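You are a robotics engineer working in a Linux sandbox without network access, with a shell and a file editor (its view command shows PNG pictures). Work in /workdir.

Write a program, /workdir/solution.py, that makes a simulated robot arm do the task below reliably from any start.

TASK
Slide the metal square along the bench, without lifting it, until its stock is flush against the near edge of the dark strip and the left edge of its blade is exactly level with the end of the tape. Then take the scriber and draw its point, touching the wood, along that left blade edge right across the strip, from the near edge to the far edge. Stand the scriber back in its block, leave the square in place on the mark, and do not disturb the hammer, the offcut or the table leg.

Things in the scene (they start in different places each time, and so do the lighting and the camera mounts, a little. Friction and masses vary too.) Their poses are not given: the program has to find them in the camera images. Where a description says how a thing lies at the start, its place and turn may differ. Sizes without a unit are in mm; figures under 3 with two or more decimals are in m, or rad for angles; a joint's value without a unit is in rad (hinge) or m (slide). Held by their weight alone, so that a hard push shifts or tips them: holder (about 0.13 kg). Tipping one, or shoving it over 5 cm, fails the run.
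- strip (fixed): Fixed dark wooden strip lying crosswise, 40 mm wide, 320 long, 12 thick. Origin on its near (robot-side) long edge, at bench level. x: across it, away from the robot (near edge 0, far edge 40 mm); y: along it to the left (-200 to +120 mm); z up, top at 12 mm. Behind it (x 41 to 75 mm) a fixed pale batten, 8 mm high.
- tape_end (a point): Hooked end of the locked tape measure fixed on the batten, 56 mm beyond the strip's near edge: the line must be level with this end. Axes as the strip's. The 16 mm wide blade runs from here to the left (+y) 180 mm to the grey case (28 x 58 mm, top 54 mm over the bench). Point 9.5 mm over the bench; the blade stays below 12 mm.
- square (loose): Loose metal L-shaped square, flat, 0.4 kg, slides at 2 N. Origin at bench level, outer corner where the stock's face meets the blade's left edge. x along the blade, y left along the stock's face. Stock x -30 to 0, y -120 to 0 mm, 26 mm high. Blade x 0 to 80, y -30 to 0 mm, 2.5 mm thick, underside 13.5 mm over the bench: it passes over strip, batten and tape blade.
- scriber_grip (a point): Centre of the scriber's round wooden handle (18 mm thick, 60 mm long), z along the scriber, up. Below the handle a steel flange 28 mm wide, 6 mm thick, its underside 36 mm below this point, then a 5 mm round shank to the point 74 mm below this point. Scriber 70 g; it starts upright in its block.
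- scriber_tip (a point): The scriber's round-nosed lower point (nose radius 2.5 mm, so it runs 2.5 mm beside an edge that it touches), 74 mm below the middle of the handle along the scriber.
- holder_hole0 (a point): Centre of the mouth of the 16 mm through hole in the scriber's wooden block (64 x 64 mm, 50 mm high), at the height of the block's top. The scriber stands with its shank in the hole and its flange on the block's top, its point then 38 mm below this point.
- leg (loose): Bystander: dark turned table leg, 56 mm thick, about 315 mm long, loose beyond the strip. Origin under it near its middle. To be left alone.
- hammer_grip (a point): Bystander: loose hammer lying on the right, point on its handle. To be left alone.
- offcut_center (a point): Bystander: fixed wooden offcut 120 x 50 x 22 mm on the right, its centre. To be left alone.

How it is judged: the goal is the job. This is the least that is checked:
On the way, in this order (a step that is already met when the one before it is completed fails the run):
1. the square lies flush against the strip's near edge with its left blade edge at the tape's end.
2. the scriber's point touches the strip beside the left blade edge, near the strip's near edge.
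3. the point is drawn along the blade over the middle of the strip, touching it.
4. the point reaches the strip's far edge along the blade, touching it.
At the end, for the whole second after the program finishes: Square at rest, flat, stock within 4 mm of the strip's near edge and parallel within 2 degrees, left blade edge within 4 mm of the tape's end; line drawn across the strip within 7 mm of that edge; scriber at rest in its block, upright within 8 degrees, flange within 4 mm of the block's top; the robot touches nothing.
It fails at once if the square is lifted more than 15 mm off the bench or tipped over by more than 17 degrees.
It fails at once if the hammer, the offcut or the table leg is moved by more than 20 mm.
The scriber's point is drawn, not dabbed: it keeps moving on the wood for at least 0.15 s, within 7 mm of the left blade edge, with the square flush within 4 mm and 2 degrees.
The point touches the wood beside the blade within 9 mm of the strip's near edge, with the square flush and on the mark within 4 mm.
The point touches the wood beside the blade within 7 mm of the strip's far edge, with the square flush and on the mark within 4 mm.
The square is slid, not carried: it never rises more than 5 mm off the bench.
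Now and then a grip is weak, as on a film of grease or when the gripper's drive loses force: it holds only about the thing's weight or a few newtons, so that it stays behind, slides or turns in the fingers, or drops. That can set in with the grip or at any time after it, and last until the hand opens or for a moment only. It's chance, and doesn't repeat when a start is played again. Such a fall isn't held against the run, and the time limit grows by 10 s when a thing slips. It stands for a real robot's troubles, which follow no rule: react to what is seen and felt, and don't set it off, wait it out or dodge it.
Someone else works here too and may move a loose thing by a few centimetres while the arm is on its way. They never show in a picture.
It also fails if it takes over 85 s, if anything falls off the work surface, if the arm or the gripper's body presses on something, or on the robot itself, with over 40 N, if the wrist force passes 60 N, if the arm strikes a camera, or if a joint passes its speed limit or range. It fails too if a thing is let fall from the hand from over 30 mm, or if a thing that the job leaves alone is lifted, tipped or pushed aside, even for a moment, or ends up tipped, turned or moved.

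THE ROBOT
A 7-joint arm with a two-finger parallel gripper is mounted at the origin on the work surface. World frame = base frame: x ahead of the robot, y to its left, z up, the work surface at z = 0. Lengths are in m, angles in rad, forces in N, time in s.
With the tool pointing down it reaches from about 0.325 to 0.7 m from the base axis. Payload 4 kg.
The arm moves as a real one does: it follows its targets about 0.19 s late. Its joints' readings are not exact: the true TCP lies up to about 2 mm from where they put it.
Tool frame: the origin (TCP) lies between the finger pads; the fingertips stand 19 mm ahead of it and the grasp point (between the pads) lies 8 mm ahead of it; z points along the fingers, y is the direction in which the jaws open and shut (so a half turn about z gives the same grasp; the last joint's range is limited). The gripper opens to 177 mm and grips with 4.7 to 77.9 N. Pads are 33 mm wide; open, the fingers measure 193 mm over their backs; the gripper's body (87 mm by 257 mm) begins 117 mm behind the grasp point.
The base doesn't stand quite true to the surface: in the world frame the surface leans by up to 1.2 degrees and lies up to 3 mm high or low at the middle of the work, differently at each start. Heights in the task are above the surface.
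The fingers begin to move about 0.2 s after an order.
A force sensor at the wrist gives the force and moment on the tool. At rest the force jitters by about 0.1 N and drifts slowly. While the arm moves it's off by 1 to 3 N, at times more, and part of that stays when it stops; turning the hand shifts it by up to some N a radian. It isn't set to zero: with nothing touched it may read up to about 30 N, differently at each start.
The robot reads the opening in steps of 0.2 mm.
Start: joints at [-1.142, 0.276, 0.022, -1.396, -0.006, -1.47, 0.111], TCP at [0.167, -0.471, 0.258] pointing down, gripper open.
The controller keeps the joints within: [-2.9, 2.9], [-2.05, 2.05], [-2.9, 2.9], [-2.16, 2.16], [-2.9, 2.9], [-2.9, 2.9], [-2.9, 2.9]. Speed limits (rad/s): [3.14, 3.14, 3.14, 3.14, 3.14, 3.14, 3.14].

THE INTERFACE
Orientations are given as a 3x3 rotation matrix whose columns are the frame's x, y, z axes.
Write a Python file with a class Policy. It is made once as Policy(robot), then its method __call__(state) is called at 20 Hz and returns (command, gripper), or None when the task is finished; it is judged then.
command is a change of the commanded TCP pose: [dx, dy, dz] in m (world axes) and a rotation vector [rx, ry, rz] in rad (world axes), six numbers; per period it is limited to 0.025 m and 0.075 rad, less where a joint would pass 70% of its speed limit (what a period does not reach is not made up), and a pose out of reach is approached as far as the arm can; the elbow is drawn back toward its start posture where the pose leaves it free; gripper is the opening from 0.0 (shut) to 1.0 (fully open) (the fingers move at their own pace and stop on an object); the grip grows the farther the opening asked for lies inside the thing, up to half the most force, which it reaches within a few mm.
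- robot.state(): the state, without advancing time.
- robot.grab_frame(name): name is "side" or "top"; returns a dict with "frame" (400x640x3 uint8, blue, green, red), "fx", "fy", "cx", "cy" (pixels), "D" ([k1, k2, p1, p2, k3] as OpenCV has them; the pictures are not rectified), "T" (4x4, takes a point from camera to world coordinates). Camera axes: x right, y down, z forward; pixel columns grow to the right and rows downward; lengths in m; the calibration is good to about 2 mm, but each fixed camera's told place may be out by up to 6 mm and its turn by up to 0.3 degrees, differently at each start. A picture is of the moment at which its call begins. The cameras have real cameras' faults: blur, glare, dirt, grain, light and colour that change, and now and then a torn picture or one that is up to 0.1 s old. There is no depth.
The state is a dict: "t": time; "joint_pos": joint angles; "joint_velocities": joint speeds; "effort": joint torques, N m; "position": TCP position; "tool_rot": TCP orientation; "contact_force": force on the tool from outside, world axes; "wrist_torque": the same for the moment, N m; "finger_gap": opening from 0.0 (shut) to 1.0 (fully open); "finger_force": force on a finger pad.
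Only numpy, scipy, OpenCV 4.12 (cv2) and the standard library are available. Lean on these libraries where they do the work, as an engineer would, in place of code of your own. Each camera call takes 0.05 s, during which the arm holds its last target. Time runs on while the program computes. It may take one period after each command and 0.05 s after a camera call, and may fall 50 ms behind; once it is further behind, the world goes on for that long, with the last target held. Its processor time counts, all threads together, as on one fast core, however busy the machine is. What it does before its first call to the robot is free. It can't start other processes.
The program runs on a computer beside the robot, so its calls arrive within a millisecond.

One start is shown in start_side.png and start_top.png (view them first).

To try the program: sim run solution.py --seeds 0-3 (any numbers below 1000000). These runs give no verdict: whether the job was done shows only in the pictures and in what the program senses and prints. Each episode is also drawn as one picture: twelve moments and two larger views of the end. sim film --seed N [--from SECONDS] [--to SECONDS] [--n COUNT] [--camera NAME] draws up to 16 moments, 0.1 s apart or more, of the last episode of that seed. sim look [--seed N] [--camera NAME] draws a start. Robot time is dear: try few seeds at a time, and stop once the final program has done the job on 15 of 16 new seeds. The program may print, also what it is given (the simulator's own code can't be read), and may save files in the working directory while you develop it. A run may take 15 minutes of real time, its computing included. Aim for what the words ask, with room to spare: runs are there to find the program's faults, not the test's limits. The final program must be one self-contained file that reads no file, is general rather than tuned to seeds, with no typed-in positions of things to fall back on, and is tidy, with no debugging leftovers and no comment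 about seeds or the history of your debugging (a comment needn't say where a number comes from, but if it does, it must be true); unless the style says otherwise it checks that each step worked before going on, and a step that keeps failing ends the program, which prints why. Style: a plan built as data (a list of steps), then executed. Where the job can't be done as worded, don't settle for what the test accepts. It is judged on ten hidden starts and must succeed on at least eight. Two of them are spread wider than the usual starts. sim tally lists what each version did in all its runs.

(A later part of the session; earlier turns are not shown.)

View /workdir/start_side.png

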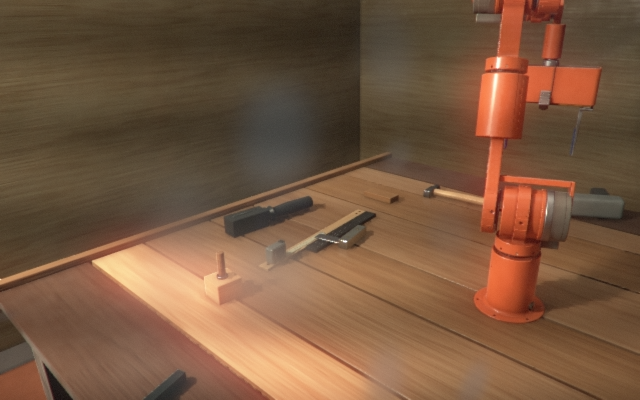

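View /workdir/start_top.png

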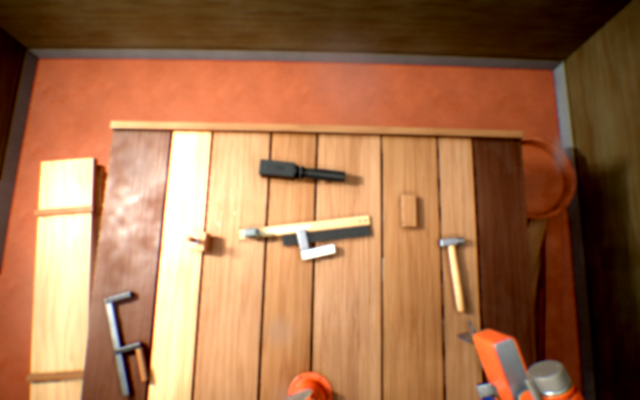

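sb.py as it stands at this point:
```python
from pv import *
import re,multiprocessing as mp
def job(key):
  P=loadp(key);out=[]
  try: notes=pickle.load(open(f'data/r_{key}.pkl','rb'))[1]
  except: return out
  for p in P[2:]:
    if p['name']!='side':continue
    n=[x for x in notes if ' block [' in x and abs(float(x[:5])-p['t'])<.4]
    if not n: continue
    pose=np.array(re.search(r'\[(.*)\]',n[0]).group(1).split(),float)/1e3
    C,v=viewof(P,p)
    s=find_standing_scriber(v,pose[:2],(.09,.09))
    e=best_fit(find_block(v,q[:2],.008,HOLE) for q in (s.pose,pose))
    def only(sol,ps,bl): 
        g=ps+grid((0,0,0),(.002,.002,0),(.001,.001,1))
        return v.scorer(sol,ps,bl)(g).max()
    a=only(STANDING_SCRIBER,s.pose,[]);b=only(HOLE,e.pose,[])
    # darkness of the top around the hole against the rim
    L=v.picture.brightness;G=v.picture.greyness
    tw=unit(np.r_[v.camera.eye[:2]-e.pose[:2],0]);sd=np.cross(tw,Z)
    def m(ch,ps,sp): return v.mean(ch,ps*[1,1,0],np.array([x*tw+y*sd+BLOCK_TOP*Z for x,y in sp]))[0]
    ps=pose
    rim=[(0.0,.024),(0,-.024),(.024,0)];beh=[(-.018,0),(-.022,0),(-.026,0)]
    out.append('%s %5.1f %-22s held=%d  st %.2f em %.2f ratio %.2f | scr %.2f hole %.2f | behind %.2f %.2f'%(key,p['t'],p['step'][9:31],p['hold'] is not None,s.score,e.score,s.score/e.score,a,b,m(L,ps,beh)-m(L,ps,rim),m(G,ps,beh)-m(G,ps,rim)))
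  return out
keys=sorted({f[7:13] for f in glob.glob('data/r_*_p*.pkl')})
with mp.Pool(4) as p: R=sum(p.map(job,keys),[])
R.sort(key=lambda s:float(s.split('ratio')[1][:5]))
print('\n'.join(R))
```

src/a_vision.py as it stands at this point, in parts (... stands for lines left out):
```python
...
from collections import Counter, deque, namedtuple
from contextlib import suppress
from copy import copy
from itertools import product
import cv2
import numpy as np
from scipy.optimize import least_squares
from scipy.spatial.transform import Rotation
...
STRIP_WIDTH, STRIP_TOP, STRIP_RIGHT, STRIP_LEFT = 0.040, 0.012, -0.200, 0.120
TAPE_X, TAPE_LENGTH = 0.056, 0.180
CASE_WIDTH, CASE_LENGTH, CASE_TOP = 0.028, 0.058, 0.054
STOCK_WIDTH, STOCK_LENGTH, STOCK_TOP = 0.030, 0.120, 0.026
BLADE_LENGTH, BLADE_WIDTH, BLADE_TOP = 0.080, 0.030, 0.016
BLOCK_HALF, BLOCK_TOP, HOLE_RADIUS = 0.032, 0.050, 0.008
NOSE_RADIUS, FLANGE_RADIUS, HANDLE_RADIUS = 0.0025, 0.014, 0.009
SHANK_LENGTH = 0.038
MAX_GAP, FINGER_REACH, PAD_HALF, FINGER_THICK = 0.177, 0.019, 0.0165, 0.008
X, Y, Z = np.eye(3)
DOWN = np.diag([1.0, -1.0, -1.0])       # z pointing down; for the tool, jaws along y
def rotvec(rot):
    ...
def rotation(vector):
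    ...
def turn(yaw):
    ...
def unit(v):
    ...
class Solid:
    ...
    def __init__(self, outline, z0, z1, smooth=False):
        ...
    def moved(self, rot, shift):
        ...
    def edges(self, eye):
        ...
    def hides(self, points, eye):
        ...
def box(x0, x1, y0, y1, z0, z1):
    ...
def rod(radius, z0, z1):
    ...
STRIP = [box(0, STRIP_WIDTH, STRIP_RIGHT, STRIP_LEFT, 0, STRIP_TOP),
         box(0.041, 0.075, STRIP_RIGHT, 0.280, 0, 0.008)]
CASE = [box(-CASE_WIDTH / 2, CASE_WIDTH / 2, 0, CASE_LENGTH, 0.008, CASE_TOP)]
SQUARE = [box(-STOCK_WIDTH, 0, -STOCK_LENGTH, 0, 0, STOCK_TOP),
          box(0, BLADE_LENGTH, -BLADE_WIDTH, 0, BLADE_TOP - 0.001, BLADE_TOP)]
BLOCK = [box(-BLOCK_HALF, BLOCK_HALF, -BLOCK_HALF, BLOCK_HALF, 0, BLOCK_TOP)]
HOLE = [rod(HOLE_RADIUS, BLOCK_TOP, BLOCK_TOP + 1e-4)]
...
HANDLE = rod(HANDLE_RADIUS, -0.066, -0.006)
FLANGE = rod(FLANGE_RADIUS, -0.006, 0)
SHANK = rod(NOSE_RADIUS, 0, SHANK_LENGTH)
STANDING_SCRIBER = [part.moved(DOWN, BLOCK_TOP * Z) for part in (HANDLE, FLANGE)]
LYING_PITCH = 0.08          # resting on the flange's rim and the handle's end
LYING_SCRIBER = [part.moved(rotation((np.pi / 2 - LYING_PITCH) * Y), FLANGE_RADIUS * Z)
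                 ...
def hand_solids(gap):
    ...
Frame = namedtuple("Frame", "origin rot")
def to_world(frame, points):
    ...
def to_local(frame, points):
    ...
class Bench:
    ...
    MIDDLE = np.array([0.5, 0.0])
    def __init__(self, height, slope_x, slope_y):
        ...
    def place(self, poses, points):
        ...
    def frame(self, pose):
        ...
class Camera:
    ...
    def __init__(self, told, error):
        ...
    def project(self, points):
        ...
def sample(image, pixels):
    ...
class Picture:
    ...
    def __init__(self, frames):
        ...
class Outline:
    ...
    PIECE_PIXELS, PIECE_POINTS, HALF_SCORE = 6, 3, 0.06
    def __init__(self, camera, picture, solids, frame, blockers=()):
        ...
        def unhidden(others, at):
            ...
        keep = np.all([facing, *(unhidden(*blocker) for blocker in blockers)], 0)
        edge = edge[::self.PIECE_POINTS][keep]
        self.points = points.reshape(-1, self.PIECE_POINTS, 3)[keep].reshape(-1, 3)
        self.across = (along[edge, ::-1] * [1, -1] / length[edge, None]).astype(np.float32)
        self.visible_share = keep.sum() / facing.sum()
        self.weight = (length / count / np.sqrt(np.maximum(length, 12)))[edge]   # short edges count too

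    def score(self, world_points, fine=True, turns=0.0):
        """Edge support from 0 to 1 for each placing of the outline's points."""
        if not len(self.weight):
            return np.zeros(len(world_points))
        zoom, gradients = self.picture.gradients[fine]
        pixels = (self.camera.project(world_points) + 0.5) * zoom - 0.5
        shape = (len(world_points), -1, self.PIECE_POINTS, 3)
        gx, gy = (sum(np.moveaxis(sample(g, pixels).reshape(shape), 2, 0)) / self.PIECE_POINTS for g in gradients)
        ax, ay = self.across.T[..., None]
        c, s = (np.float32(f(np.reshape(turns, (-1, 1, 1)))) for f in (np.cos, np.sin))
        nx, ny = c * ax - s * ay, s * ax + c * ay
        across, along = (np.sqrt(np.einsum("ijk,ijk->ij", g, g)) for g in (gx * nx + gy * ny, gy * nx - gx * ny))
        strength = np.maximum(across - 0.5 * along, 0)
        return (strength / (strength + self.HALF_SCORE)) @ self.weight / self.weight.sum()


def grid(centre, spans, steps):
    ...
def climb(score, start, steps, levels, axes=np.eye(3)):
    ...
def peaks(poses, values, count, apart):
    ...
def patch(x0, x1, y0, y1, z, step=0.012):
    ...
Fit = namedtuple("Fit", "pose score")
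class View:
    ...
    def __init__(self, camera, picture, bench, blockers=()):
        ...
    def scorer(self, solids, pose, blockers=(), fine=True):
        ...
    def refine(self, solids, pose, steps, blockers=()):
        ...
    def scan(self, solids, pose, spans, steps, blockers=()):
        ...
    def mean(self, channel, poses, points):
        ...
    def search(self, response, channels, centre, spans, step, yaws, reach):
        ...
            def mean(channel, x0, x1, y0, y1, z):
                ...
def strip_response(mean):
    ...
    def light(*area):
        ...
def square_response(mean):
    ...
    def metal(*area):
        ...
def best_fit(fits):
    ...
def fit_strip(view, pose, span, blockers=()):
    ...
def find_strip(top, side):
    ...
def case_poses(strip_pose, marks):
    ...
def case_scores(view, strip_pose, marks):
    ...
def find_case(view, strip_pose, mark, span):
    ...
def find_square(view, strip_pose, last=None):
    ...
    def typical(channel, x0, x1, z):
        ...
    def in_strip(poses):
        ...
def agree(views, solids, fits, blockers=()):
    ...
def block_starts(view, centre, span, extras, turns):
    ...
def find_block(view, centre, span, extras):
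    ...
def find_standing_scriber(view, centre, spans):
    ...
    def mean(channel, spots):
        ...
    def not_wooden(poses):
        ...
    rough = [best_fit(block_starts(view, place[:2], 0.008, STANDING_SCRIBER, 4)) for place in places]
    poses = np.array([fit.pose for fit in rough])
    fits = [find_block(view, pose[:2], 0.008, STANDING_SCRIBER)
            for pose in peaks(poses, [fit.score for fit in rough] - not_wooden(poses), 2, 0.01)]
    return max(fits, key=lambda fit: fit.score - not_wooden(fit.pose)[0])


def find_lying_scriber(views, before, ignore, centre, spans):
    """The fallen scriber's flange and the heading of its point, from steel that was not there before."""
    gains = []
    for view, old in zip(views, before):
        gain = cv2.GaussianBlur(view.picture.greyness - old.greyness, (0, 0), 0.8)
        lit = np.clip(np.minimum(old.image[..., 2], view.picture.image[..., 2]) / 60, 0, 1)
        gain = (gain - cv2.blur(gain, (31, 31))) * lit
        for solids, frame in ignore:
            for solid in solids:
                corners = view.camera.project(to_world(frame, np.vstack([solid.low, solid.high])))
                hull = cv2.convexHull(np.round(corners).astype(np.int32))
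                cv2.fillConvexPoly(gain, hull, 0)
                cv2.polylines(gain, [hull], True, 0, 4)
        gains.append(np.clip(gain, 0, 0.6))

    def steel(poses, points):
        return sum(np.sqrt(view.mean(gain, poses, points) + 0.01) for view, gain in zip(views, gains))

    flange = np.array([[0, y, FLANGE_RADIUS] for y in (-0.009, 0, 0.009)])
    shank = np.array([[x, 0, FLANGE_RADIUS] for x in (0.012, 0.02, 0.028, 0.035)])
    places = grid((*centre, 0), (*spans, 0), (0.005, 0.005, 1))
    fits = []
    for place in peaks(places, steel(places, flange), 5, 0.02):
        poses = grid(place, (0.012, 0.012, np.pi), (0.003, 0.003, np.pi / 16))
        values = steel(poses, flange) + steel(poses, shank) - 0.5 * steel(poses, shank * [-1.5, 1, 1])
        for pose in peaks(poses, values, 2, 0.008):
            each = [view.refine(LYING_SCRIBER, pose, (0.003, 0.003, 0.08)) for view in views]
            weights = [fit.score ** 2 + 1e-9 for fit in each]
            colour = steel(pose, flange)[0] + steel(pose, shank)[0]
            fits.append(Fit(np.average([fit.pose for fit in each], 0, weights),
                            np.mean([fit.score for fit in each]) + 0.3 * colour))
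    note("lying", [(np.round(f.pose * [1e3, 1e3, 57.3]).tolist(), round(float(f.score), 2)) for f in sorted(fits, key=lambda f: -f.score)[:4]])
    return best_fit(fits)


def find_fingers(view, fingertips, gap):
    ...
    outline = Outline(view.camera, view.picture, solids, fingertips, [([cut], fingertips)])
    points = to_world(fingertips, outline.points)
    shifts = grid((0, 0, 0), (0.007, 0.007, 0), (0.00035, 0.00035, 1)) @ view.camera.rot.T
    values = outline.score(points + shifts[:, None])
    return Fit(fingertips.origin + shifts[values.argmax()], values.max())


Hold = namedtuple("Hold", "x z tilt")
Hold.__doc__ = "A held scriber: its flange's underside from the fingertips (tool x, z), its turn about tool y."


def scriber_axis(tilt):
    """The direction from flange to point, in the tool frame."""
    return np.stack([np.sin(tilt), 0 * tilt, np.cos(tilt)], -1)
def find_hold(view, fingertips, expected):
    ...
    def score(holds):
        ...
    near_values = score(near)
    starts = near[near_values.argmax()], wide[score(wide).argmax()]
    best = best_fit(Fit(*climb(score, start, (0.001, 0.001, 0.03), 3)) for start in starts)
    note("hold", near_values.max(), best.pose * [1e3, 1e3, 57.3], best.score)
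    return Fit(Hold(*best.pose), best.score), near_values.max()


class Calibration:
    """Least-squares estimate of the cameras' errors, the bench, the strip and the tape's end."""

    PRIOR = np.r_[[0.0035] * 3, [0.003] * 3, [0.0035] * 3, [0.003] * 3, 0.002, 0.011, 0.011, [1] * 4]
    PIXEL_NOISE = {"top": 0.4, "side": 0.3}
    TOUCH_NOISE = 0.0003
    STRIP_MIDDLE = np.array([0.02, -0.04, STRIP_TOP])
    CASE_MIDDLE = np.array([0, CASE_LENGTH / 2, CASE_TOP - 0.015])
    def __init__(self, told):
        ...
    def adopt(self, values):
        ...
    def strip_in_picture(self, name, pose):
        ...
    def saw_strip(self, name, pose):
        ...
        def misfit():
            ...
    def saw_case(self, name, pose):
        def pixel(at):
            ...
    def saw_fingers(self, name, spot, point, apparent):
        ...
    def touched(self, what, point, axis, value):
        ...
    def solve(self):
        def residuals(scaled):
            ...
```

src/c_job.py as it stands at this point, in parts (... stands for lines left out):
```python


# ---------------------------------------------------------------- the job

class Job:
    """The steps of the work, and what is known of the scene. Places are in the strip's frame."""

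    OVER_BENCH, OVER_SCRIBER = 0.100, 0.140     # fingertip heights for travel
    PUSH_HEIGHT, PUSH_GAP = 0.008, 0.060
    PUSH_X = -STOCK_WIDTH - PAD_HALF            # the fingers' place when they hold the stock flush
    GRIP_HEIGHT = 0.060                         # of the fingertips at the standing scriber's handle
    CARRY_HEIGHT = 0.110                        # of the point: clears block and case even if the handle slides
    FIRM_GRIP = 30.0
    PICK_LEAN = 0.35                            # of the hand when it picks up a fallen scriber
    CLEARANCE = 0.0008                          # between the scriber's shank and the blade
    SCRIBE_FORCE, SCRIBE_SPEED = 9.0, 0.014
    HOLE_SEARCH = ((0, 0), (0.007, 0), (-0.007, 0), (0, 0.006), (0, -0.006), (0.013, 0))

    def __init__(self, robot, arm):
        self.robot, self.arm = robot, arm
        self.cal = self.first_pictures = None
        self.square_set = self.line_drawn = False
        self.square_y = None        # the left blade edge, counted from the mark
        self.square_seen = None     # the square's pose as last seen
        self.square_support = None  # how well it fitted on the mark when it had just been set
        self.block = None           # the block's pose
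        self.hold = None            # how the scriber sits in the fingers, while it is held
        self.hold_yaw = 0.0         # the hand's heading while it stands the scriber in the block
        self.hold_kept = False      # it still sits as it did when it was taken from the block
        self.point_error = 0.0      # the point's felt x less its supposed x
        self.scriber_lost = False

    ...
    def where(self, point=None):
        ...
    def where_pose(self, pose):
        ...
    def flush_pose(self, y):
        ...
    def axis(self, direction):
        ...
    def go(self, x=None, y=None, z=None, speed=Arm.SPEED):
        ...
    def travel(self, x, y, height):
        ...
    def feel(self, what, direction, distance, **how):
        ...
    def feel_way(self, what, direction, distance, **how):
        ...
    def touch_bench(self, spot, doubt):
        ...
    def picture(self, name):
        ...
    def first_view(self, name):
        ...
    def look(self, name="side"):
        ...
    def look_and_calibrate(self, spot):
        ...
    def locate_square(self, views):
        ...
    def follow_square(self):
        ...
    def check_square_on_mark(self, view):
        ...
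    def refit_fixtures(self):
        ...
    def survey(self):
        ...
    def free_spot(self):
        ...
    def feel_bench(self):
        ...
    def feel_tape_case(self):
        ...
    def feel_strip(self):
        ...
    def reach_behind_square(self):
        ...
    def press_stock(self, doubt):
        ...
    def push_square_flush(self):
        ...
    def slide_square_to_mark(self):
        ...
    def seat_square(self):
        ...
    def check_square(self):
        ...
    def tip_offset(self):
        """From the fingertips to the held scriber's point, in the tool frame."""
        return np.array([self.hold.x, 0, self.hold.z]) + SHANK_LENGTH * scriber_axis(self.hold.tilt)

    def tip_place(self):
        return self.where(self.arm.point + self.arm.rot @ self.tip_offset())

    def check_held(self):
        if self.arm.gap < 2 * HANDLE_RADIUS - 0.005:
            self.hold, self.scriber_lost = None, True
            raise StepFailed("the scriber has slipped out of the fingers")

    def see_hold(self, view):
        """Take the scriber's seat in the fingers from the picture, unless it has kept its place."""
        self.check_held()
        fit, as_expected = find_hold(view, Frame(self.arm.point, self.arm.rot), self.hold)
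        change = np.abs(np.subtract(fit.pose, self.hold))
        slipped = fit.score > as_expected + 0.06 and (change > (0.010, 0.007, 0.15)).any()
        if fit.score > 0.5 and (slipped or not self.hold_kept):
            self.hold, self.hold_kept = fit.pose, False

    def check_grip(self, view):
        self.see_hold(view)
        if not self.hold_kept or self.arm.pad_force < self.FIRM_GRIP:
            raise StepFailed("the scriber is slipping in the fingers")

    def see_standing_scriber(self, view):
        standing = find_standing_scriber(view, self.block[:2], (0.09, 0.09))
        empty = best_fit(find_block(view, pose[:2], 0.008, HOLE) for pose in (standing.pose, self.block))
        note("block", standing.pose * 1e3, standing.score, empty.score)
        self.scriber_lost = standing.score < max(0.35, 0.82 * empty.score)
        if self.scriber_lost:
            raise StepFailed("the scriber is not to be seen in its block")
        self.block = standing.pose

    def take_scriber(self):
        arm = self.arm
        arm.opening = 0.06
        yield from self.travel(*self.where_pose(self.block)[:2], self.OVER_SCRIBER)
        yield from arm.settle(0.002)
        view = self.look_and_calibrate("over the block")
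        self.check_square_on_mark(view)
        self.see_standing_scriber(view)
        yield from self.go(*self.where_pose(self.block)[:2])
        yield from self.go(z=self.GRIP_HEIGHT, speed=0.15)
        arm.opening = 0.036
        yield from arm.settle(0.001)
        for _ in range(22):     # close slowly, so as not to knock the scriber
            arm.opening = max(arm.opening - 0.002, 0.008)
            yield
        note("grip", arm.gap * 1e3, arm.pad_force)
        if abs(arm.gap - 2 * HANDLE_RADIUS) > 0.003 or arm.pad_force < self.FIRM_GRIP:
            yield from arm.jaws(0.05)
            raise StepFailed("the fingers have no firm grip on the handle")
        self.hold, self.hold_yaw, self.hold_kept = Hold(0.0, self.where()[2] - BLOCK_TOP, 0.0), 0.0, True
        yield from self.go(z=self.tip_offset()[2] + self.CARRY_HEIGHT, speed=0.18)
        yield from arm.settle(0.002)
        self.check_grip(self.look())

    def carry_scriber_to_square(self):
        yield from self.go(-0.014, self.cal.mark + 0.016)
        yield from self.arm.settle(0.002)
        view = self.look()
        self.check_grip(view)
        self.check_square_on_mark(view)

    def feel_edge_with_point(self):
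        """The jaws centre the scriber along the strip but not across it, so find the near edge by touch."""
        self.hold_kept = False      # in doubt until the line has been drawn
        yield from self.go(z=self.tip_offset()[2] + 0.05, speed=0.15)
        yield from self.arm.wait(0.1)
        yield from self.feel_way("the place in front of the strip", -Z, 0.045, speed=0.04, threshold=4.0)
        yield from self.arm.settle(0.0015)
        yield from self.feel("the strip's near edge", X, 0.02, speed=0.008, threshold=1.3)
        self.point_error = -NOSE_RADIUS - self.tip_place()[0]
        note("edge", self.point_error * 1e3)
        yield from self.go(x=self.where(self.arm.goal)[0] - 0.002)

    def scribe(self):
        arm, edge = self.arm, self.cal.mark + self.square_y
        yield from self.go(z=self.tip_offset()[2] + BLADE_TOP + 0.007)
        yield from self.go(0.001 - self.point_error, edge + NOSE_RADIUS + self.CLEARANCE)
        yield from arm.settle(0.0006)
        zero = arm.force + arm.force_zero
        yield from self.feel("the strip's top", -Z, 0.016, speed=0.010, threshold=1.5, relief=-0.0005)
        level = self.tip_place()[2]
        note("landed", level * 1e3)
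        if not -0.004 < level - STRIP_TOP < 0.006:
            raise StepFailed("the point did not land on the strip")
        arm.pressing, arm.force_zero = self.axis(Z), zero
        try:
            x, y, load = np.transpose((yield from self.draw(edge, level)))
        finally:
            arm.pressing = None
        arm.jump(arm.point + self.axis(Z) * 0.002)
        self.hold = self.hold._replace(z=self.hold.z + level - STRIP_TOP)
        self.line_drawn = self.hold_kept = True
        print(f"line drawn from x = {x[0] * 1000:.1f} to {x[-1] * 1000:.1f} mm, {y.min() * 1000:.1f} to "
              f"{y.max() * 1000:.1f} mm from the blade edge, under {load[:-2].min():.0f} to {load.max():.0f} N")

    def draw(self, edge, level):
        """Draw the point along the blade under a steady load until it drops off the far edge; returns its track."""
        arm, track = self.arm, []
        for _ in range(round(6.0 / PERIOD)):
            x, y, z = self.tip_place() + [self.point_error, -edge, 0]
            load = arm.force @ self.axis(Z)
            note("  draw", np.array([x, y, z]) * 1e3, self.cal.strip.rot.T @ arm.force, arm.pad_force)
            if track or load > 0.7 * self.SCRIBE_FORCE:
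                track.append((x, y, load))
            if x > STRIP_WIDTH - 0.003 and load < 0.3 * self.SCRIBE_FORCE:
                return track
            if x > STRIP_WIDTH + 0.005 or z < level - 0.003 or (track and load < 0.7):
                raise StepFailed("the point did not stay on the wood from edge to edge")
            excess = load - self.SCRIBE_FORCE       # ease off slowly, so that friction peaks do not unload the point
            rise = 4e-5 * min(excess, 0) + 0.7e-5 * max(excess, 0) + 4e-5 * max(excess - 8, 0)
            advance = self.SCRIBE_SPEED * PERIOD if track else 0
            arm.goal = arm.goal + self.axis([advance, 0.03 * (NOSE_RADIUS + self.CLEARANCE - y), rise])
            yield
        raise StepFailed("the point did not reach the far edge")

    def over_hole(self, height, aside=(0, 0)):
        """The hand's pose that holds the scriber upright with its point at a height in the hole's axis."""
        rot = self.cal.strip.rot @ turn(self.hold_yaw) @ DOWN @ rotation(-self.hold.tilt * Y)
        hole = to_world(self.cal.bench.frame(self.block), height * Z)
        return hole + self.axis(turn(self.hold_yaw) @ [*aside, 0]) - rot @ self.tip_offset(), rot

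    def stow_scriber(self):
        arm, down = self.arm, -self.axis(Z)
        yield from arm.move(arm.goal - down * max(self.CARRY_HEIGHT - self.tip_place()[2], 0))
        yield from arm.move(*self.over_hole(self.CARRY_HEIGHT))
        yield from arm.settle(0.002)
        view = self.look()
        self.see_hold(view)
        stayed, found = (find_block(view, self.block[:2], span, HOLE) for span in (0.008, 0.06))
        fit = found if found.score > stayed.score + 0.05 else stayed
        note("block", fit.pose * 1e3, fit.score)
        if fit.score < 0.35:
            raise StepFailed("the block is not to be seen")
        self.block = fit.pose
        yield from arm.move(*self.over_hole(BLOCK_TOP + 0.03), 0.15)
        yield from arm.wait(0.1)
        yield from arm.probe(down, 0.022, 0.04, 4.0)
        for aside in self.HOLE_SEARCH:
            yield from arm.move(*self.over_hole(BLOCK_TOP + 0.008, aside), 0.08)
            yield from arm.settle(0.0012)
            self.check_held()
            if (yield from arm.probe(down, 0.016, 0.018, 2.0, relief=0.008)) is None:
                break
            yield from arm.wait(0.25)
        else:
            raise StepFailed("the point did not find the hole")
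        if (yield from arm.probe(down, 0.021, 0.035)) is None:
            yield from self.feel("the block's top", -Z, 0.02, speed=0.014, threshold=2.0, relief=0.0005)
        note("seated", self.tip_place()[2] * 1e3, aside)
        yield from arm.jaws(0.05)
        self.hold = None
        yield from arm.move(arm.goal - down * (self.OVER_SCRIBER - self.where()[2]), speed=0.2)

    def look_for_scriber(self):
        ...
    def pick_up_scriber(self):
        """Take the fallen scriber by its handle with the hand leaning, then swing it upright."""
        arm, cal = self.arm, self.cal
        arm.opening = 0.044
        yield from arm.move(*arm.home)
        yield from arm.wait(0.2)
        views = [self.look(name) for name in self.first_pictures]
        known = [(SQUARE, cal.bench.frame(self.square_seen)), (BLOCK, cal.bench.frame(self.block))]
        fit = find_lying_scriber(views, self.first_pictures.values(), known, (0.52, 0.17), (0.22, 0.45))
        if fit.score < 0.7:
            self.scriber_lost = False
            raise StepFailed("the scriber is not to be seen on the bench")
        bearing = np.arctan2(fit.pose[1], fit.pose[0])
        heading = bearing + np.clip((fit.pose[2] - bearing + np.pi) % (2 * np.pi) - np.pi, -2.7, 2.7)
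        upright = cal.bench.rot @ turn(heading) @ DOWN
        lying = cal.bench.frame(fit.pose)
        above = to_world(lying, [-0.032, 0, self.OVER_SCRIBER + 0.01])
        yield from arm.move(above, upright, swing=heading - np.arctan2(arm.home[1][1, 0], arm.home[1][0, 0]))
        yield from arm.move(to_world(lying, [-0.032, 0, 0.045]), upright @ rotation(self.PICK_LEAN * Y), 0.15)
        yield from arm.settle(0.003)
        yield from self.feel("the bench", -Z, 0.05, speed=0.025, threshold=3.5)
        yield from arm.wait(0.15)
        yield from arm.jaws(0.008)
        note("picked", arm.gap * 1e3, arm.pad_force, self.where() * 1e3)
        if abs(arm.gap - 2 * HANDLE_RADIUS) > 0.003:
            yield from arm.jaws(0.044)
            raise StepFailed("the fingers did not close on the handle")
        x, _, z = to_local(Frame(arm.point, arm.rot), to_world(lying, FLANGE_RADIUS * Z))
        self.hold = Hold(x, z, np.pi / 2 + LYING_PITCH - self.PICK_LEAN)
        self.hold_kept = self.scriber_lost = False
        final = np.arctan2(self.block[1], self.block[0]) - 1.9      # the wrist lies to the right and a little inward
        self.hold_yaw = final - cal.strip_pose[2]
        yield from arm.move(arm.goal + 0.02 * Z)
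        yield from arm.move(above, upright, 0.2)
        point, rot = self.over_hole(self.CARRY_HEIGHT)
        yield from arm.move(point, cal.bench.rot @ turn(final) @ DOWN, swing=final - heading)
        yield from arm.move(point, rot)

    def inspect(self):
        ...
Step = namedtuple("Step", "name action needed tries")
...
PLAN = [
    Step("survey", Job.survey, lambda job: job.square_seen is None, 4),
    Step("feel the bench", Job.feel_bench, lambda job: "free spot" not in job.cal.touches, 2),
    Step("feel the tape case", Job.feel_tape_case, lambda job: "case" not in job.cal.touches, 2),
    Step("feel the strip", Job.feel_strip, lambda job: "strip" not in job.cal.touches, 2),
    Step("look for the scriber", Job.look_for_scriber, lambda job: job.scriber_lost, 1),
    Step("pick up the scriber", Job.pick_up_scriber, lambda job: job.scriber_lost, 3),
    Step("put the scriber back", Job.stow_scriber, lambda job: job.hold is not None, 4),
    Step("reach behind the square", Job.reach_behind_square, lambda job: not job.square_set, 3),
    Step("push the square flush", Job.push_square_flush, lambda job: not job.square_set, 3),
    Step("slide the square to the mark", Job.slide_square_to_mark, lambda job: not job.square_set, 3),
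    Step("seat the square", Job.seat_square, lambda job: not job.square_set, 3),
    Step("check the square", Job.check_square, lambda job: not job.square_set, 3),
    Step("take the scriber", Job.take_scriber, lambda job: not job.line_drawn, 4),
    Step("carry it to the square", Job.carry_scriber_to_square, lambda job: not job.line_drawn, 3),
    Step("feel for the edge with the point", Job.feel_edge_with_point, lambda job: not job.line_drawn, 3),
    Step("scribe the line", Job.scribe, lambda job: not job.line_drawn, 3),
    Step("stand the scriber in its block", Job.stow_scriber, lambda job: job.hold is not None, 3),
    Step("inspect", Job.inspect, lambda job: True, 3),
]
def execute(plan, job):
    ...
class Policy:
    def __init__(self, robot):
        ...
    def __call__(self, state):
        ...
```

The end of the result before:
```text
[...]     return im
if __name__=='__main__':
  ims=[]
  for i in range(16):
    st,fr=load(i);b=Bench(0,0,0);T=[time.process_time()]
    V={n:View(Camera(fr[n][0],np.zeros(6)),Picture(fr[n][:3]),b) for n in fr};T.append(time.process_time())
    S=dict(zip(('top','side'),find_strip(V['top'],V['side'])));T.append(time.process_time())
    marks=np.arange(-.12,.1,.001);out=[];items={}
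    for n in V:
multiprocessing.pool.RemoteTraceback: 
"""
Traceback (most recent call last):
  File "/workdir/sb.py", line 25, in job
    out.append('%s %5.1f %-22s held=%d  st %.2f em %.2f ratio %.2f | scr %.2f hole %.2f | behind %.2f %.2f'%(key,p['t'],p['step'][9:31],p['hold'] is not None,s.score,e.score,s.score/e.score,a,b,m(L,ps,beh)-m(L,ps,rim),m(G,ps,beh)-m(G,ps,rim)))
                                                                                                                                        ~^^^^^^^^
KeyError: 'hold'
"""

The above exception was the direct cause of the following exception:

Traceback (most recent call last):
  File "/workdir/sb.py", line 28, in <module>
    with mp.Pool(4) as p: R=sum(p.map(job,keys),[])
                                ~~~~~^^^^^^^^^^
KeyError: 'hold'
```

```bash
cd /workdir; sed -i "s/p\['hold'\] is not None/p.get('hold') is not None/" sb.py; python3 sb.py
```

```text
433794  46.9 put the scriber back   held=1  st 0.35 em 0.56 ratio 0.62 | scr 0.18 hole 0.81 | behind -0.05 -0.02
005649  67.4 put the scriber back   held=1  st 0.36 em 0.57 ratio 0.63 | scr 0.23 hole 0.82 | behind 0.03 0.08
005649  90.0 stand the scriber in i held=1  st 0.35 em 0.54 ratio 0.64 | scr 0.21 hole 0.77 | behind 0.01 0.03
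494461  51.2 take the scriber       held=1  st 0.38 em 0.60 ratio 0.64 | scr 0.20 hole 0.83 | behind 0.00 0.00
494461  46.2 stand the scriber in i held=1  st 0.39 em 0.60 ratio 0.65 | scr 0.26 hole 0.84 | behind -0.01 -0.02
801949  32.0 look for the scriber   held=0  st 0.47 em 0.72 ratio 0.65 | scr 0.20 hole 0.85 | behind -0.02 -0.01
801949  42.8 look for the scriber   held=0  st 0.47 em 0.73 ratio 0.65 | scr 0.20 hole 0.85 | behind -0.02 -0.01
801949  53.5 look for the scriber   held=0  st 0.47 em 0.73 ratio 0.65 | scr 0.20 hole 0.85 | behind -0.02 -0.01
035914  64.0 put the scriber back   held=1  st 0.46 em 0.69 ratio 0.66 | scr 0.24 hole 0.88 | behind -0.03 -0.04
269514  52.3 stand the scriber in i held=1  st 0.49 em 0.74 ratio 0.66 | scr 0.35 hole 0.86 | behind -0.02 0.02
539129  50.6 stand the scriber in i held=1  st 0.43 em 0.66 ratio 0.66 | scr 0.30 hole 0.86 | behind 0.02 0.01
542541  43.7 put the scriber back   held=1  st 0.50 em 0.75 ratio 0.66 | scr 0.21 hole 0.85 | behind -0.07 -0.05
035914  45.0 look for the scriber   held=0  st 0.47 em 0.70 ratio 0.67 | scr 0.24 hole 0.88 | behind -0.04 -0.06
433794  68.5 put the scriber back   held=1  st 0.37 em 0.56 ratio 0.67 | scr 0.27 hole 0.81 | behind -0.08 -0.02
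542541  27.6 look for the scriber   held=0  st 0.48 em 0.72 ratio 0.67 | scr 0.20 hole 0.84 | behind -0.04 -0.03
755667  24.9 look for the scriber   held=0  st 0.50 em 0.75 ratio 0.67 | scr 0.22 hole 0.88 | behind -0.02 -0.00
969167  44.7 put the scriber back   held=1  st 0.50 em 0.75 ratio 0.67 | scr 0.29 hole 0.91 | behind 0.03 0.03
035914  23.7 look for the scriber   held=0  st 0.48 em 0.70 ratio 0.68 | scr 0.25 hole 0.88 | behind -0.04 -0.03
035914  34.7 look for the scriber   held=0  st 0.47 em 0.70 ratio 0.68 | scr 0.25 hole 0.88 | behind -0.06 -0.05
404475  47.8 stand the scriber in i held=1  st 0.46 em 0.68 ratio 0.68 | scr 0.38 hole 0.88 | behind -0.00 -0.00
449456  50.4 stand the scriber in i held=1  st 0.35 em 0.51 ratio 0.68 | scr 0.25 hole 0.68 | behind -0.00 -0.01
755667  41.7 put the scriber back   held=1  st 0.52 em 0.76 ratio 0.68 | scr 0.30 hole 0.88 | behind -0.00 0.00
877858  47.8 stand the scriber in i held=1  st 0.50 em 0.73 ratio 0.68 | scr 0.29 hole 0.85 | behind -0.06 -0.03
071460  50.9 stand the scriber in i held=1  st 0.52 em 0.75 ratio 0.69 | scr 0.33 hole 0.91 | behind -0.01 0.02
185923  49.9 stand the scriber in i held=1  st 0.49 em 0.71 ratio 0.69 | scr 0.25 hole 0.82 | behind -0.00 0.02
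284070  49.2 stand the scriber in i held=1  st 0.52 em 0.75 ratio 0.69 | scr 0.26 hole 0.83 | behind -0.02 -0.02
374856  55.4 look for the scriber   held=0  st 0.39 em 0.57 ratio 0.69 | scr 0.24 hole 0.68 | behind -0.01 0.01
383143  48.0 stand the scriber in i held=1  st 0.51 em 0.73 ratio 0.69 | scr 0.29 hole 0.91 | behind -0.00 -0.01
383143  53.3 put the scriber back   held=1  st 0.53 em 0.77 ratio 0.69 | scr 0.26 hole 0.91 | behind -0.02 -0.01
383938  48.2 stand the scriber in i held=1  st 0.50 em 0.72 ratio 0.69 | scr 0.36 hole 0.87 | behind -0.01 0.00
900512  43.4 put the scriber back   held=1  st 0.50 em 0.73 ratio 0.69 | scr 0.28 hole 0.91 | behind -0.01 0.01
900512  64.0 put the scriber back   held=1  st 0.50 em 0.73 ratio 0.69 | scr 0.29 hole 0.91 | behind 0.01 0.02
969167  66.1 put the scriber back   held=1  st 0.51 em 0.73 ratio 0.70 | scr 0.33 hole 0.91 | behind 0.07 0.03
005649  37.0 put the scriber back   held=1  st 0.41 em 0.57 ratio 0.71 | scr 0.27 hole 0.82 | behind -0.03 -0.06
005649  46.5 put the scriber back   held=1  st 0.39 em 0.56 ratio 0.71 | scr 0.24 hole 0.79 | behind -0.01 -0.04
729873  38.7 stow the scriber       held=0  st 0.52 em 0.73 ratio 0.71 | scr 0.32 hole 0.85 | behind -0.04 -0.07
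374856  44.1 put the scriber back   held=1  st 0.41 em 0.57 ratio 0.72 | scr 0.24 hole 0.66 | behind -0.03 0.04
374856  70.5 put the scriber back   held=1  st 0.39 em 0.55 ratio 0.72 | scr 0.22 hole 0.67 | behind -0.03 0.01
704778  39.5 put the scriber back   held=1  st 0.49 em 0.68 ratio 0.72 | scr 0.34 hole 0.81 | behind -0.01 0.03
374856  54.4 take the scriber       held=0  st 0.41 em 0.57 ratio 0.73 | scr 0.25 hole 0.70 | behind -0.02 0.01
704778  69.3 stand the scriber in i held=1  st 0.50 em 0.68 ratio 0.74 | scr 0.30 hole 0.81 | behind -0.03 0.03
546866  67.7 stand the scriber in i held=1  st 0.54 em 0.73 ratio 0.75 | scr 0.29 hole 0.79 | behind -0.00 0.05
546866  44.4 put the scriber back   held=1  st 0.56 em 0.72 ratio 0.77 | scr 0.35 hole 0.78 | behind 0.05 0.04
374856  34.6 take the scriber       held=0  st 0.45 em 0.52 ratio 0.87 | scr 0.38 hole 0.58 | behind -0.15 -0.01
374856  30.3 take the scriber       held=0  st 0.48 em 0.52 ratio 0.92 | scr 0.40 hole 0.55 | behind -0.17 0.02
374856  79.1 take the scriber       held=0  st 0.47 em 0.49 ratio 0.95 | scr 0.40 hole 0.42 | behind -0.19 0.02
269514  58.3 inspect                held=0  st 0.63 em 0.66 ratio 0.96 | scr 0.58 hole 0.65 | behind -0.38 0.07
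005649  42.4 take the scriber       held=0  st 0.54 em 0.56 ratio 0.97 | scr 0.65 hole 0.59 | behind -0.46 -0.30
269514  33.4 take the scriber       held=0  st 0.66 em 0.67 ratio 0.98 | scr 0.59 hole 0.69 | behind -0.37 0.07
704778  75.4 inspect                held=0  st 0.62 em 0.63 ratio 0.98 | scr 0.59 hole 0.69 | behind -0.39 -0.11
877858  31.1 take the scriber       held=0  st 0.69 em 0.71 ratio 0.98 | scr 0.63 hole 0.73 | behind -0.47 -0.22
704778  51.0 take the scriber       held=0  st 0.64 em 0.64 ratio 0.99 | scr 0.61 hole 0.69 | behind -0.36 -0.07
755667  46.8 inspect                held=0  st 0.67 em 0.68 ratio 0.99 | scr 0.63 hole 0.66 | behind -0.46 -0.23
877858  53.1 inspect                held=0  st 0.68 em 0.68 ratio 1.00 | scr 0.67 hole 0.71 | behind -0.53 -0.19
704778  32.0 take the scriber       held=0  st 0.65 em 0.64 ratio 1.01 | scr 0.64 hole 0.72 | behind -0.35 -0.09
704778  46.9 take the scriber       held=0  st 0.65 em 0.65 ratio 1.01 | scr 0.64 hole 0.70 | behind -0.38 -0.08
546866  30.4 take the scriber       held=0  st 0.69 em 0.68 ratio 1.02 | scr 0.62 hole 0.61 | behind -0.31 -0.14
801949  18.6 take the scriber       held=0  st 0.69 em 0.68 ratio 1.02 | scr 0.69 hole 0.76 | behind -0.50 -0.33
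035914  69.1 inspect                held=0  st 0.62 em 0.61 ratio 1.03 | scr 0.68 hole 0.76 | behind -0.55 -0.14
284070  30.6 take the scriber       held=0  st 0.70 em 0.68 ratio 1.03 | scr 0.68 hole 0.71 | behind -0.51 -0.38
284070  54.8 inspect                held=0  st 0.70 em 0.68 ratio 1.03 | scr 0.70 hole 0.70 | behind -0.53 -0.37
383938  30.4 take the scriber       held=0  st 0.68 em 0.65 ratio 1.03 | scr 0.69 hole 0.70 | behind -0.53 -0.32
546866  49.7 take the scriber       held=0  st 0.68 em 0.66 ratio 1.03 | scr 0.62 hole 0.53 | behind -0.33 -0.18
546866  73.1 inspect                held=0  st 0.69 em 0.67 ratio 1.03 | scr 0.62 hole 0.52 | behind -0.32 -0.15
801949  23.1 take the scriber       held=0  st 0.67 em 0.66 ratio 1.03 | scr 0.69 hole 0.70 | behind -0.46 -0.33
542541  19.0 take the scriber       held=0  st 0.70 em 0.67 ratio 1.04 | scr 0.69 hole 0.76 | behind -0.60 -0.35
542541  49.5 inspect                held=0  st 0.70 em 0.68 ratio 1.04 | scr 0.71 hole 0.76 | behind -0.62 -0.28
383938  53.6 inspect                held=0  st 0.68 em 0.65 ratio 1.05 | scr 0.69 hole 0.75 | behind -0.59 -0.31
404475  53.0 inspect                held=0  st 0.64 em 0.61 ratio 1.06 | scr 0.70 hole 0.73 | behind -0.67 -0.05
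539129  31.8 check the square       held=0  st 0.65 em 0.61 ratio 1.06 | scr 0.71 hole 0.72 | behind -0.61 -0.26
539129  55.8 inspect                held=0  st 0.65 em 0.62 ratio 1.06 | scr 0.70 hole 0.67 | behind -0.61 -0.26
729873  25.8 take the scriber       held=0  st 0.70 em 0.66 ratio 1.06 | scr 0.68 hole 0.73 | behind -0.66 -0.32
729873  43.0 inspect                held=0  st 0.70 em 0.66 ratio 1.06 | scr 0.66 hole 0.70 | behind -0.67 -0.33
005649  51.6 take the scriber       held=0  st 0.58 em 0.54 ratio 1.07 | scr 0.66 hole 0.67 | behind -0.40 -0.40
185923  33.1 take the scriber       held=0  st 0.67 em 0.63 ratio 1.07 | scr 0.70 hole 0.67 | behind -0.31 -0.25
185923  55.4 inspect                held=0  st 0.66 em 0.61 ratio 1.07 | scr 0.70 hole 0.67 | behind -0.28 -0.25
383143  53.5 inspect                held=0  st 0.71 em 0.66 ratio 1.07 | scr 0.72 hole 0.70 | behind -0.98 -0.43
539129  31.8 take the scriber       held=0  st 0.65 em 0.61 ratio 1.07 | scr 0.70 hole 0.72 | behind -0.62 -0.29
539129  68.9 check the square       held=0  st 0.65 em 0.61 ratio 1.07 | scr 0.71 hole 0.66 | behind -0.62 -0.27
539129  69.3 inspect                held=0  st 0.65 em 0.61 ratio 1.07 | scr 0.71 hole 0.66 | behind -0.62 -0.28
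755667  16.4 take the scriber       held=0  st 0.71 em 0.67 ratio 1.07 | scr 0.73 hole 0.71 | behind -0.64 -0.27
071460  32.8 take the scriber       held=0  st 0.71 em 0.66 ratio 1.08 | scr 0.78 hole 0.75 | behind -0.79 -0.31
071460  56.3 inspect                held=0  st 0.71 em 0.66 ratio 1.08 | scr 0.77 hole 0.76 | behind -0.98 -0.36
900512  48.7 take the scriber       held=0  st 0.70 em 0.65 ratio 1.08 | scr 0.75 hole 0.74 | behind -0.92 -0.44
404475  31.1 take the scriber       held=0  st 0.67 em 0.61 ratio 1.09 | scr 0.74 hole 0.75 | behind -0.74 -0.01
969167  50.0 take the scriber       held=0  st 0.69 em 0.63 ratio 1.09 | scr 0.71 hole 0.63 | behind -1.14 -0.42
005649  30.2 take the scriber       held=0  st 0.59 em 0.54 ratio 1.10 | scr 0.61 hole 0.66 | behind -0.46 -0.31
433794  73.8 take the scriber       held=0  st 0.53 em 0.48 ratio 1.10 | scr 0.60 hole 0.61 | behind -0.32 -0.01
494461  29.1 take the scriber       held=0  st 0.59 em 0.54 ratio 1.10 | scr 0.66 hole 0.72 | behind -0.56 -0.32
900512  69.4 take the scriber       held=0  st 0.71 em 0.65 ratio 1.10 | scr 0.75 hole 0.74 | behind -0.91 -0.42
969167  26.4 check the square       held=0  st 0.69 em 0.63 ratio 1.10 | scr 0.73 hole 0.74 | behind -1.15 -0.47
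969167  26.4 take the scriber       held=0  st 0.71 em 0.64 ratio 1.10 | scr 0.75 hole 0.75 | behind -1.14 -0.46
383143  30.6 take the scriber       held=0  st 0.68 em 0.61 ratio 1.11 | scr 0.72 hole 0.77 | behind -1.02 -0.49
404475  28.9 check the square       held=0  st 0.68 em 0.61 ratio 1.11 | scr 0.75 hole 0.76 | behind -0.73 -0.01
404475  28.9 take the scriber       held=0  st 0.68 em 0.61 ratio 1.11 | scr 0.76 hole 0.75 | behind -0.73 -0.01
433794  28.0 check the square       held=0  st 0.50 em 0.45 ratio 1.11 | scr 0.55 hole 0.56 | behind -0.24 -0.02
539129  33.9 take the scriber       held=0  st 0.67 em 0.61 ratio 1.11 | scr 0.74 hole 0.73 | behind -0.63 -0.29
900512  25.9 check the square       held=0  st 0.71 em 0.64 ratio 1.11 | scr 0.74 hole 0.68 | behind -1.02 -0.38
900512  25.9 take the scriber       held=0  st 0.71 em 0.64 ratio 1.11 | scr 0.74 hole 0.68 | behind -1.00 -0.36
969167  71.5 take the scriber       held=0  st 0.72 em 0.65 ratio 1.11 | scr 0.74 hole 0.62 | behind -1.20 -0.39
433794  28.0 take the scriber       held=0  st 0.50 em 0.45 ratio 1.12 | scr 0.56 hole 0.55 | behind -0.30 -0.02
449456  32.4 take the scriber       held=0  st 0.52 em 0.47 ratio 1.12 | scr 0.61 hole 0.59 | behind -0.26 -0.38
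900512  28.0 take the scriber       held=0  st 0.71 em 0.63 ratio 1.12 | scr 0.75 hole 0.66 | behind -1.00 -0.39
005649  30.2 check the square       held=0  st 0.57 em 0.50 ratio 1.13 | scr 0.60 hole 0.65 | behind -0.46 -0.43
005649  72.6 take the scriber       held=0  st 0.60 em 0.53 ratio 1.13 | scr 0.65 hole 0.60 | behind -0.42 -0.40
035914  15.2 take the scriber       held=0  st 0.65 em 0.57 ratio 1.13 | scr 0.72 hole 0.72 | behind -0.28 -0.13
433794  52.3 take the scriber       held=0  st 0.53 em 0.47 ratio 1.13 | scr 0.61 hole 0.57 | behind -0.34 0.00
494461  51.6 inspect                held=0  st 0.60 em 0.53 ratio 1.13 | scr 0.67 hole 0.61 | behind -0.60 -0.28
969167  28.8 take the scriber       held=0  st 0.70 em 0.61 ratio 1.14 | scr 0.74 hole 0.59 | behind -1.15 -0.44
449456  55.8 inspect                held=0  st 0.52 em 0.45 ratio 1.16 | scr 0.61 hole 0.55 | behind -0.40 -0.41
005649  32.9 take the scriber       held=0  st 0.61 em 0.52 ratio 1.18 | scr 0.67 hole 0.65 | behind -0.38 -0.37
433794  30.6 take the scriber       held=0  st 0.52 em 0.44 ratio 1.19 | scr 0.61 hole 0.58 | behind -0.26 -0.02
```

```bash
cd /workdir && cp -r src src_v16 && python3 - <<'E'
def sub(path, pairs):
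    s=open(path).read()
    for a,b in pairs:
        if isinstance(a,tuple):
            i=s.index(a[0]); j=s.index(a[1],i); s=s[:i]+b+s[j:]
        else:
            assert s.count(a)==1,(a,s.count(a))
            s=s.replace(a,b)
    open(path,'w').write(s)
sub('src/a_vision.py',[
(('Hold = namedtuple("Hold"','class Calibration:'),''),
("def score(self, world_points, fine=True, turns=0.0):","def score(self, world_points, fine=True):"),
("""        ax, ay = self.across.T[..., None]
        c, s = (np.float32(f(np.reshape(turns, (-1, 1, 1)))) for f in (np.cos, np.sin))
        nx, ny = c * ax - s * ay, s * ax + c * ay
""","""        nx, ny = self.across.T[..., None]
"""),
("def find_lying_scriber(",'''def handle_shade(view, pose):
    """How much darker the block's top shows behind the hole, where the handle would cover it, than elsewhere."""
    toward = unit(view.camera.eye[:2] - pose[:2])
    pose = np.r_[pose[:2], np.arctan2(toward[1], toward[0])]
    bare = [(0, 0.024, BLOCK_TOP), (0, -0.024, BLOCK_TOP), (0.024, 0, BLOCK_TOP)]
    behind = [(x, 0, BLOCK_TOP) for x in (-0.018, -0.022, -0.026)]
    return (view.mean(view.picture.brightness, pose, bare) - view.mean(view.picture.brightness, pose, behind))[0]


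def find_lying_scriber('''),
])
sub('src/c_job.py',[
("class Job:\n",'''# A held scriber: its flange's underside from the fingertips (tool x, z) and its turn about tool y.
Hold = namedtuple("Hold", "x z tilt")


class Job:
'''),
("((0, 0), (0.007, 0), (-0.007, 0), (0, 0.006), (0, -0.006), (0.013, 0))","((0, 0), (0.007, 0), (-0.007, 0), (0.014, 0), (0, 0.006), (0, -0.006))"),
("""        self.hold_kept = False      # it still sits as it did when it was taken from the block
        self.point_error = 0.0      # the point's felt x less its supposed x
""","""        self.hold_felt = False      # the line has just been drawn with this hold, so it needs no measuring
"""),
("""        return np.array([self.hold.x, 0, self.hold.z]) + SHANK_LENGTH * scriber_axis(self.hold.tilt)
""","""        x, z, tilt = self.hold
        return np.array([x + SHANK_LENGTH * np.sin(tilt), 0, z + SHANK_LENGTH * np.cos(tilt)])
"""),
(("    def see_hold(","    def see_standing_scriber"),'''    def check_grip(self):
        self.check_held()
        if self.arm.pad_force < self.FIRM_GRIP:
            raise StepFailed("the grip on the scriber has gone weak")

    def point_felt_at(self, axis, value):
        """Correct the hold by a touch that showed the point to have this coordinate."""
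        dx, _, dz = (value - self.tip_place()[axis]) * self.cal.strip.rot[:, axis] @ self.arm.rot
        note("point", axis, dx * 1e3, dz * 1e3)
        self.hold = Hold(self.hold.x + dx, self.hold.z + dz, self.hold.tilt)

'''),
("""        self.scriber_lost = standing.score < max(0.35, 0.82 * empty.score)
""","""        evidence = standing.score / (empty.score + 1e-9) + 0.5 * np.clip(handle_shade(view, empty.pose), 0, 0.3)
        note("evidence", evidence)
        self.scriber_lost = standing.score < 0.35 or evidence < 0.86
"""),
("self.hold, self.hold_yaw, self.hold_kept = Hold(0.0, self.where()[2] - BLOCK_TOP, 0.0), 0.0, True","self.hold, self.hold_yaw = Hold(0.0, self.where()[2] - BLOCK_TOP, 0.0), 0.0"),
("        self.check_grip(self.look())\n","        self.check_grip()\n"),
("""        view = self.look()
        self.check_grip(view)
        self.check_square_on_mark(view)
""","""        self.check_grip()
        self.check_square_on_mark(self.look())
"""),
("        self.hold_kept = False      # in doubt until the line has been drawn\n",""),
("""        self.point_error = -NOSE_RADIUS - self.tip_place()[0]
        note("edge", self.point_error * 1e3)
""","""        self.point_felt_at(0, -NOSE_RADIUS)
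        self.check_grip()
"""),
("self.go(0.001 - self.point_error,","self.go(0.001 - self.hold.x,"),
("""        level = self.tip_place()[2]
        note("landed", level * 1e3)
        if not -0.004 < level - STRIP_TOP < 0.006:
            raise StepFailed("the point did not land on the strip")
""","""        if not -0.004 < self.tip_place()[2] - STRIP_TOP < 0.006:
            raise StepFailed("the point did not land on the strip")
        self.point_felt_at(2, STRIP_TOP)
"""),
("self.draw(edge, level)","self.draw(edge)"),("def draw(self, edge, level)","def draw(self, edge)"),
("z < level - 0.003","z < STRIP_TOP - 0.003"),
("        self.hold = self.hold._replace(z=self.hold.z + level - STRIP_TOP)\n",""),
("self.line_drawn = self.hold_kept = True","self.line_drawn = self.hold_felt = True"),
("self.tip_place() + [self.point_error, -edge, 0]","self.tip_place() - edge * Y"),
(("    def stow_scriber(self)","        if (yield from arm.probe(down, 0.021"),'''    def measure_scriber(self):
        """Learn how far the scriber has slid in the fingers by touching the block's top beside the hole."""
        yield from self.arm.move(*self.over_hole(self.CARRY_HEIGHT, (0, 0.018)))
        yield from self.arm.wait(0.2)
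        self.check_held()
        yield from self.feel("the block", -Z, self.CARRY_HEIGHT - BLOCK_TOP + 0.03, speed=0.035, threshold=4.0, relief=0.008)
        self.point_felt_at(2, BLOCK_TOP)
        yield from self.arm.wait(0.25)

    def stow_scriber(self):
        arm, down = self.arm, -self.axis(Z)
        trusted, self.hold_felt = self.hold_felt, False
        yield from arm.move(arm.goal - down * max(self.CARRY_HEIGHT - self.tip_place()[2], 0))
        yield from arm.move(*self.over_hole(self.CARRY_HEIGHT))
        yield from arm.settle(0.002)
        self.check_held()
        view = self.look()
        stayed, found = (find_block(view, self.block[:2], span, HOLE) for span in (0.008, 0.06))
        fit = found if found.score > stayed.score + 0.05 else stayed
        note("block", fit.pose * 1e3, fit.score)
        if fit.score < 0.35:
            raise StepFailed("the block is not to be seen")
        self.block = fit.pose
        if trusted:
            yield from arm.move(*self.over_hole(BLOCK_TOP + 0.03), 0.15)
            yield from arm.wait(0.1)
            yield from self.feel_way("the way down to the hole", -Z, 0.022, speed=0.04, threshold=4.0)
        else:
            yield from self.measure_scriber()
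        for aside in self.HOLE_SEARCH[:1] if trusted else self.HOLE_SEARCH:
            yield from arm.move(*self.over_hole(BLOCK_TOP + 0.008, aside), 0.08)
            yield from arm.settle(0.0012)
            self.check_held()
            if (yield from arm.probe(down, 0.016, 0.018, 2.0, relief=0.008)) is None:
                break
            yield from arm.wait(0.25)
        else:
            raise StepFailed("the point did not find the hole")
'''),
("self.hold_kept = self.scriber_lost = False","self.scriber_lost = False"),
("""        yield from self.feel("the block", -Z, self.CARRY_HEIGHT - BLOCK_TOP + 0.03, speed=0.035, threshold=4.0, relief=0.008)
""","""        distance = self.CARRY_HEIGHT - BLOCK_TOP + 0.03
        yield from self.feel("the block", -Z, distance, speed=0.035, threshold=4.0, relief=0.008)
"""),
])
E
cat src/y_drop.py; grep -n 'hold_kept\|point_error\|see_hold\|scriber_axis' src/*.py
```

```text


def _skip(job):
    job.square_set = job.line_drawn = True
    yield
def _drop(job):
    arm = job.arm
    job.dropped = True
    rng = np.random.default_rng(int(_key()))
    yield from job.travel(rng.uniform(-0.12, -0.07), rng.uniform(0.1, 0.2), 0.14)
    yield from job.go(z=0.056)
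    d = turn(rng.uniform(0, 6.28)) @ X
    yield from arm.move(arm.goal, rotation(0.2 * d) @ arm.goal_rot)
    yield from arm.wait(0.3)
    arm.opening = 0.177
    yield from arm.wait(0.5)
    yield from job.go(z=0.14)
    job.hold, job.scriber_lost = None, True
    #LOOK
    raise StepFailed("test drop")
Job.check_square_on_mark = lambda self, view: None
_take = [s for s in PLAN if s.name == "take the scriber"][0]
_i = PLAN.index(_take)
PLAN[_i:_i + 4] = [_take._replace(needed=lambda j: not hasattr(j, "dropped")), Step("drop", _drop, lambda j: not hasattr(j, "dropped"), 2)]
PLAN.insert(4, Step("skip", _skip, lambda j: not j.square_set, 1))
```

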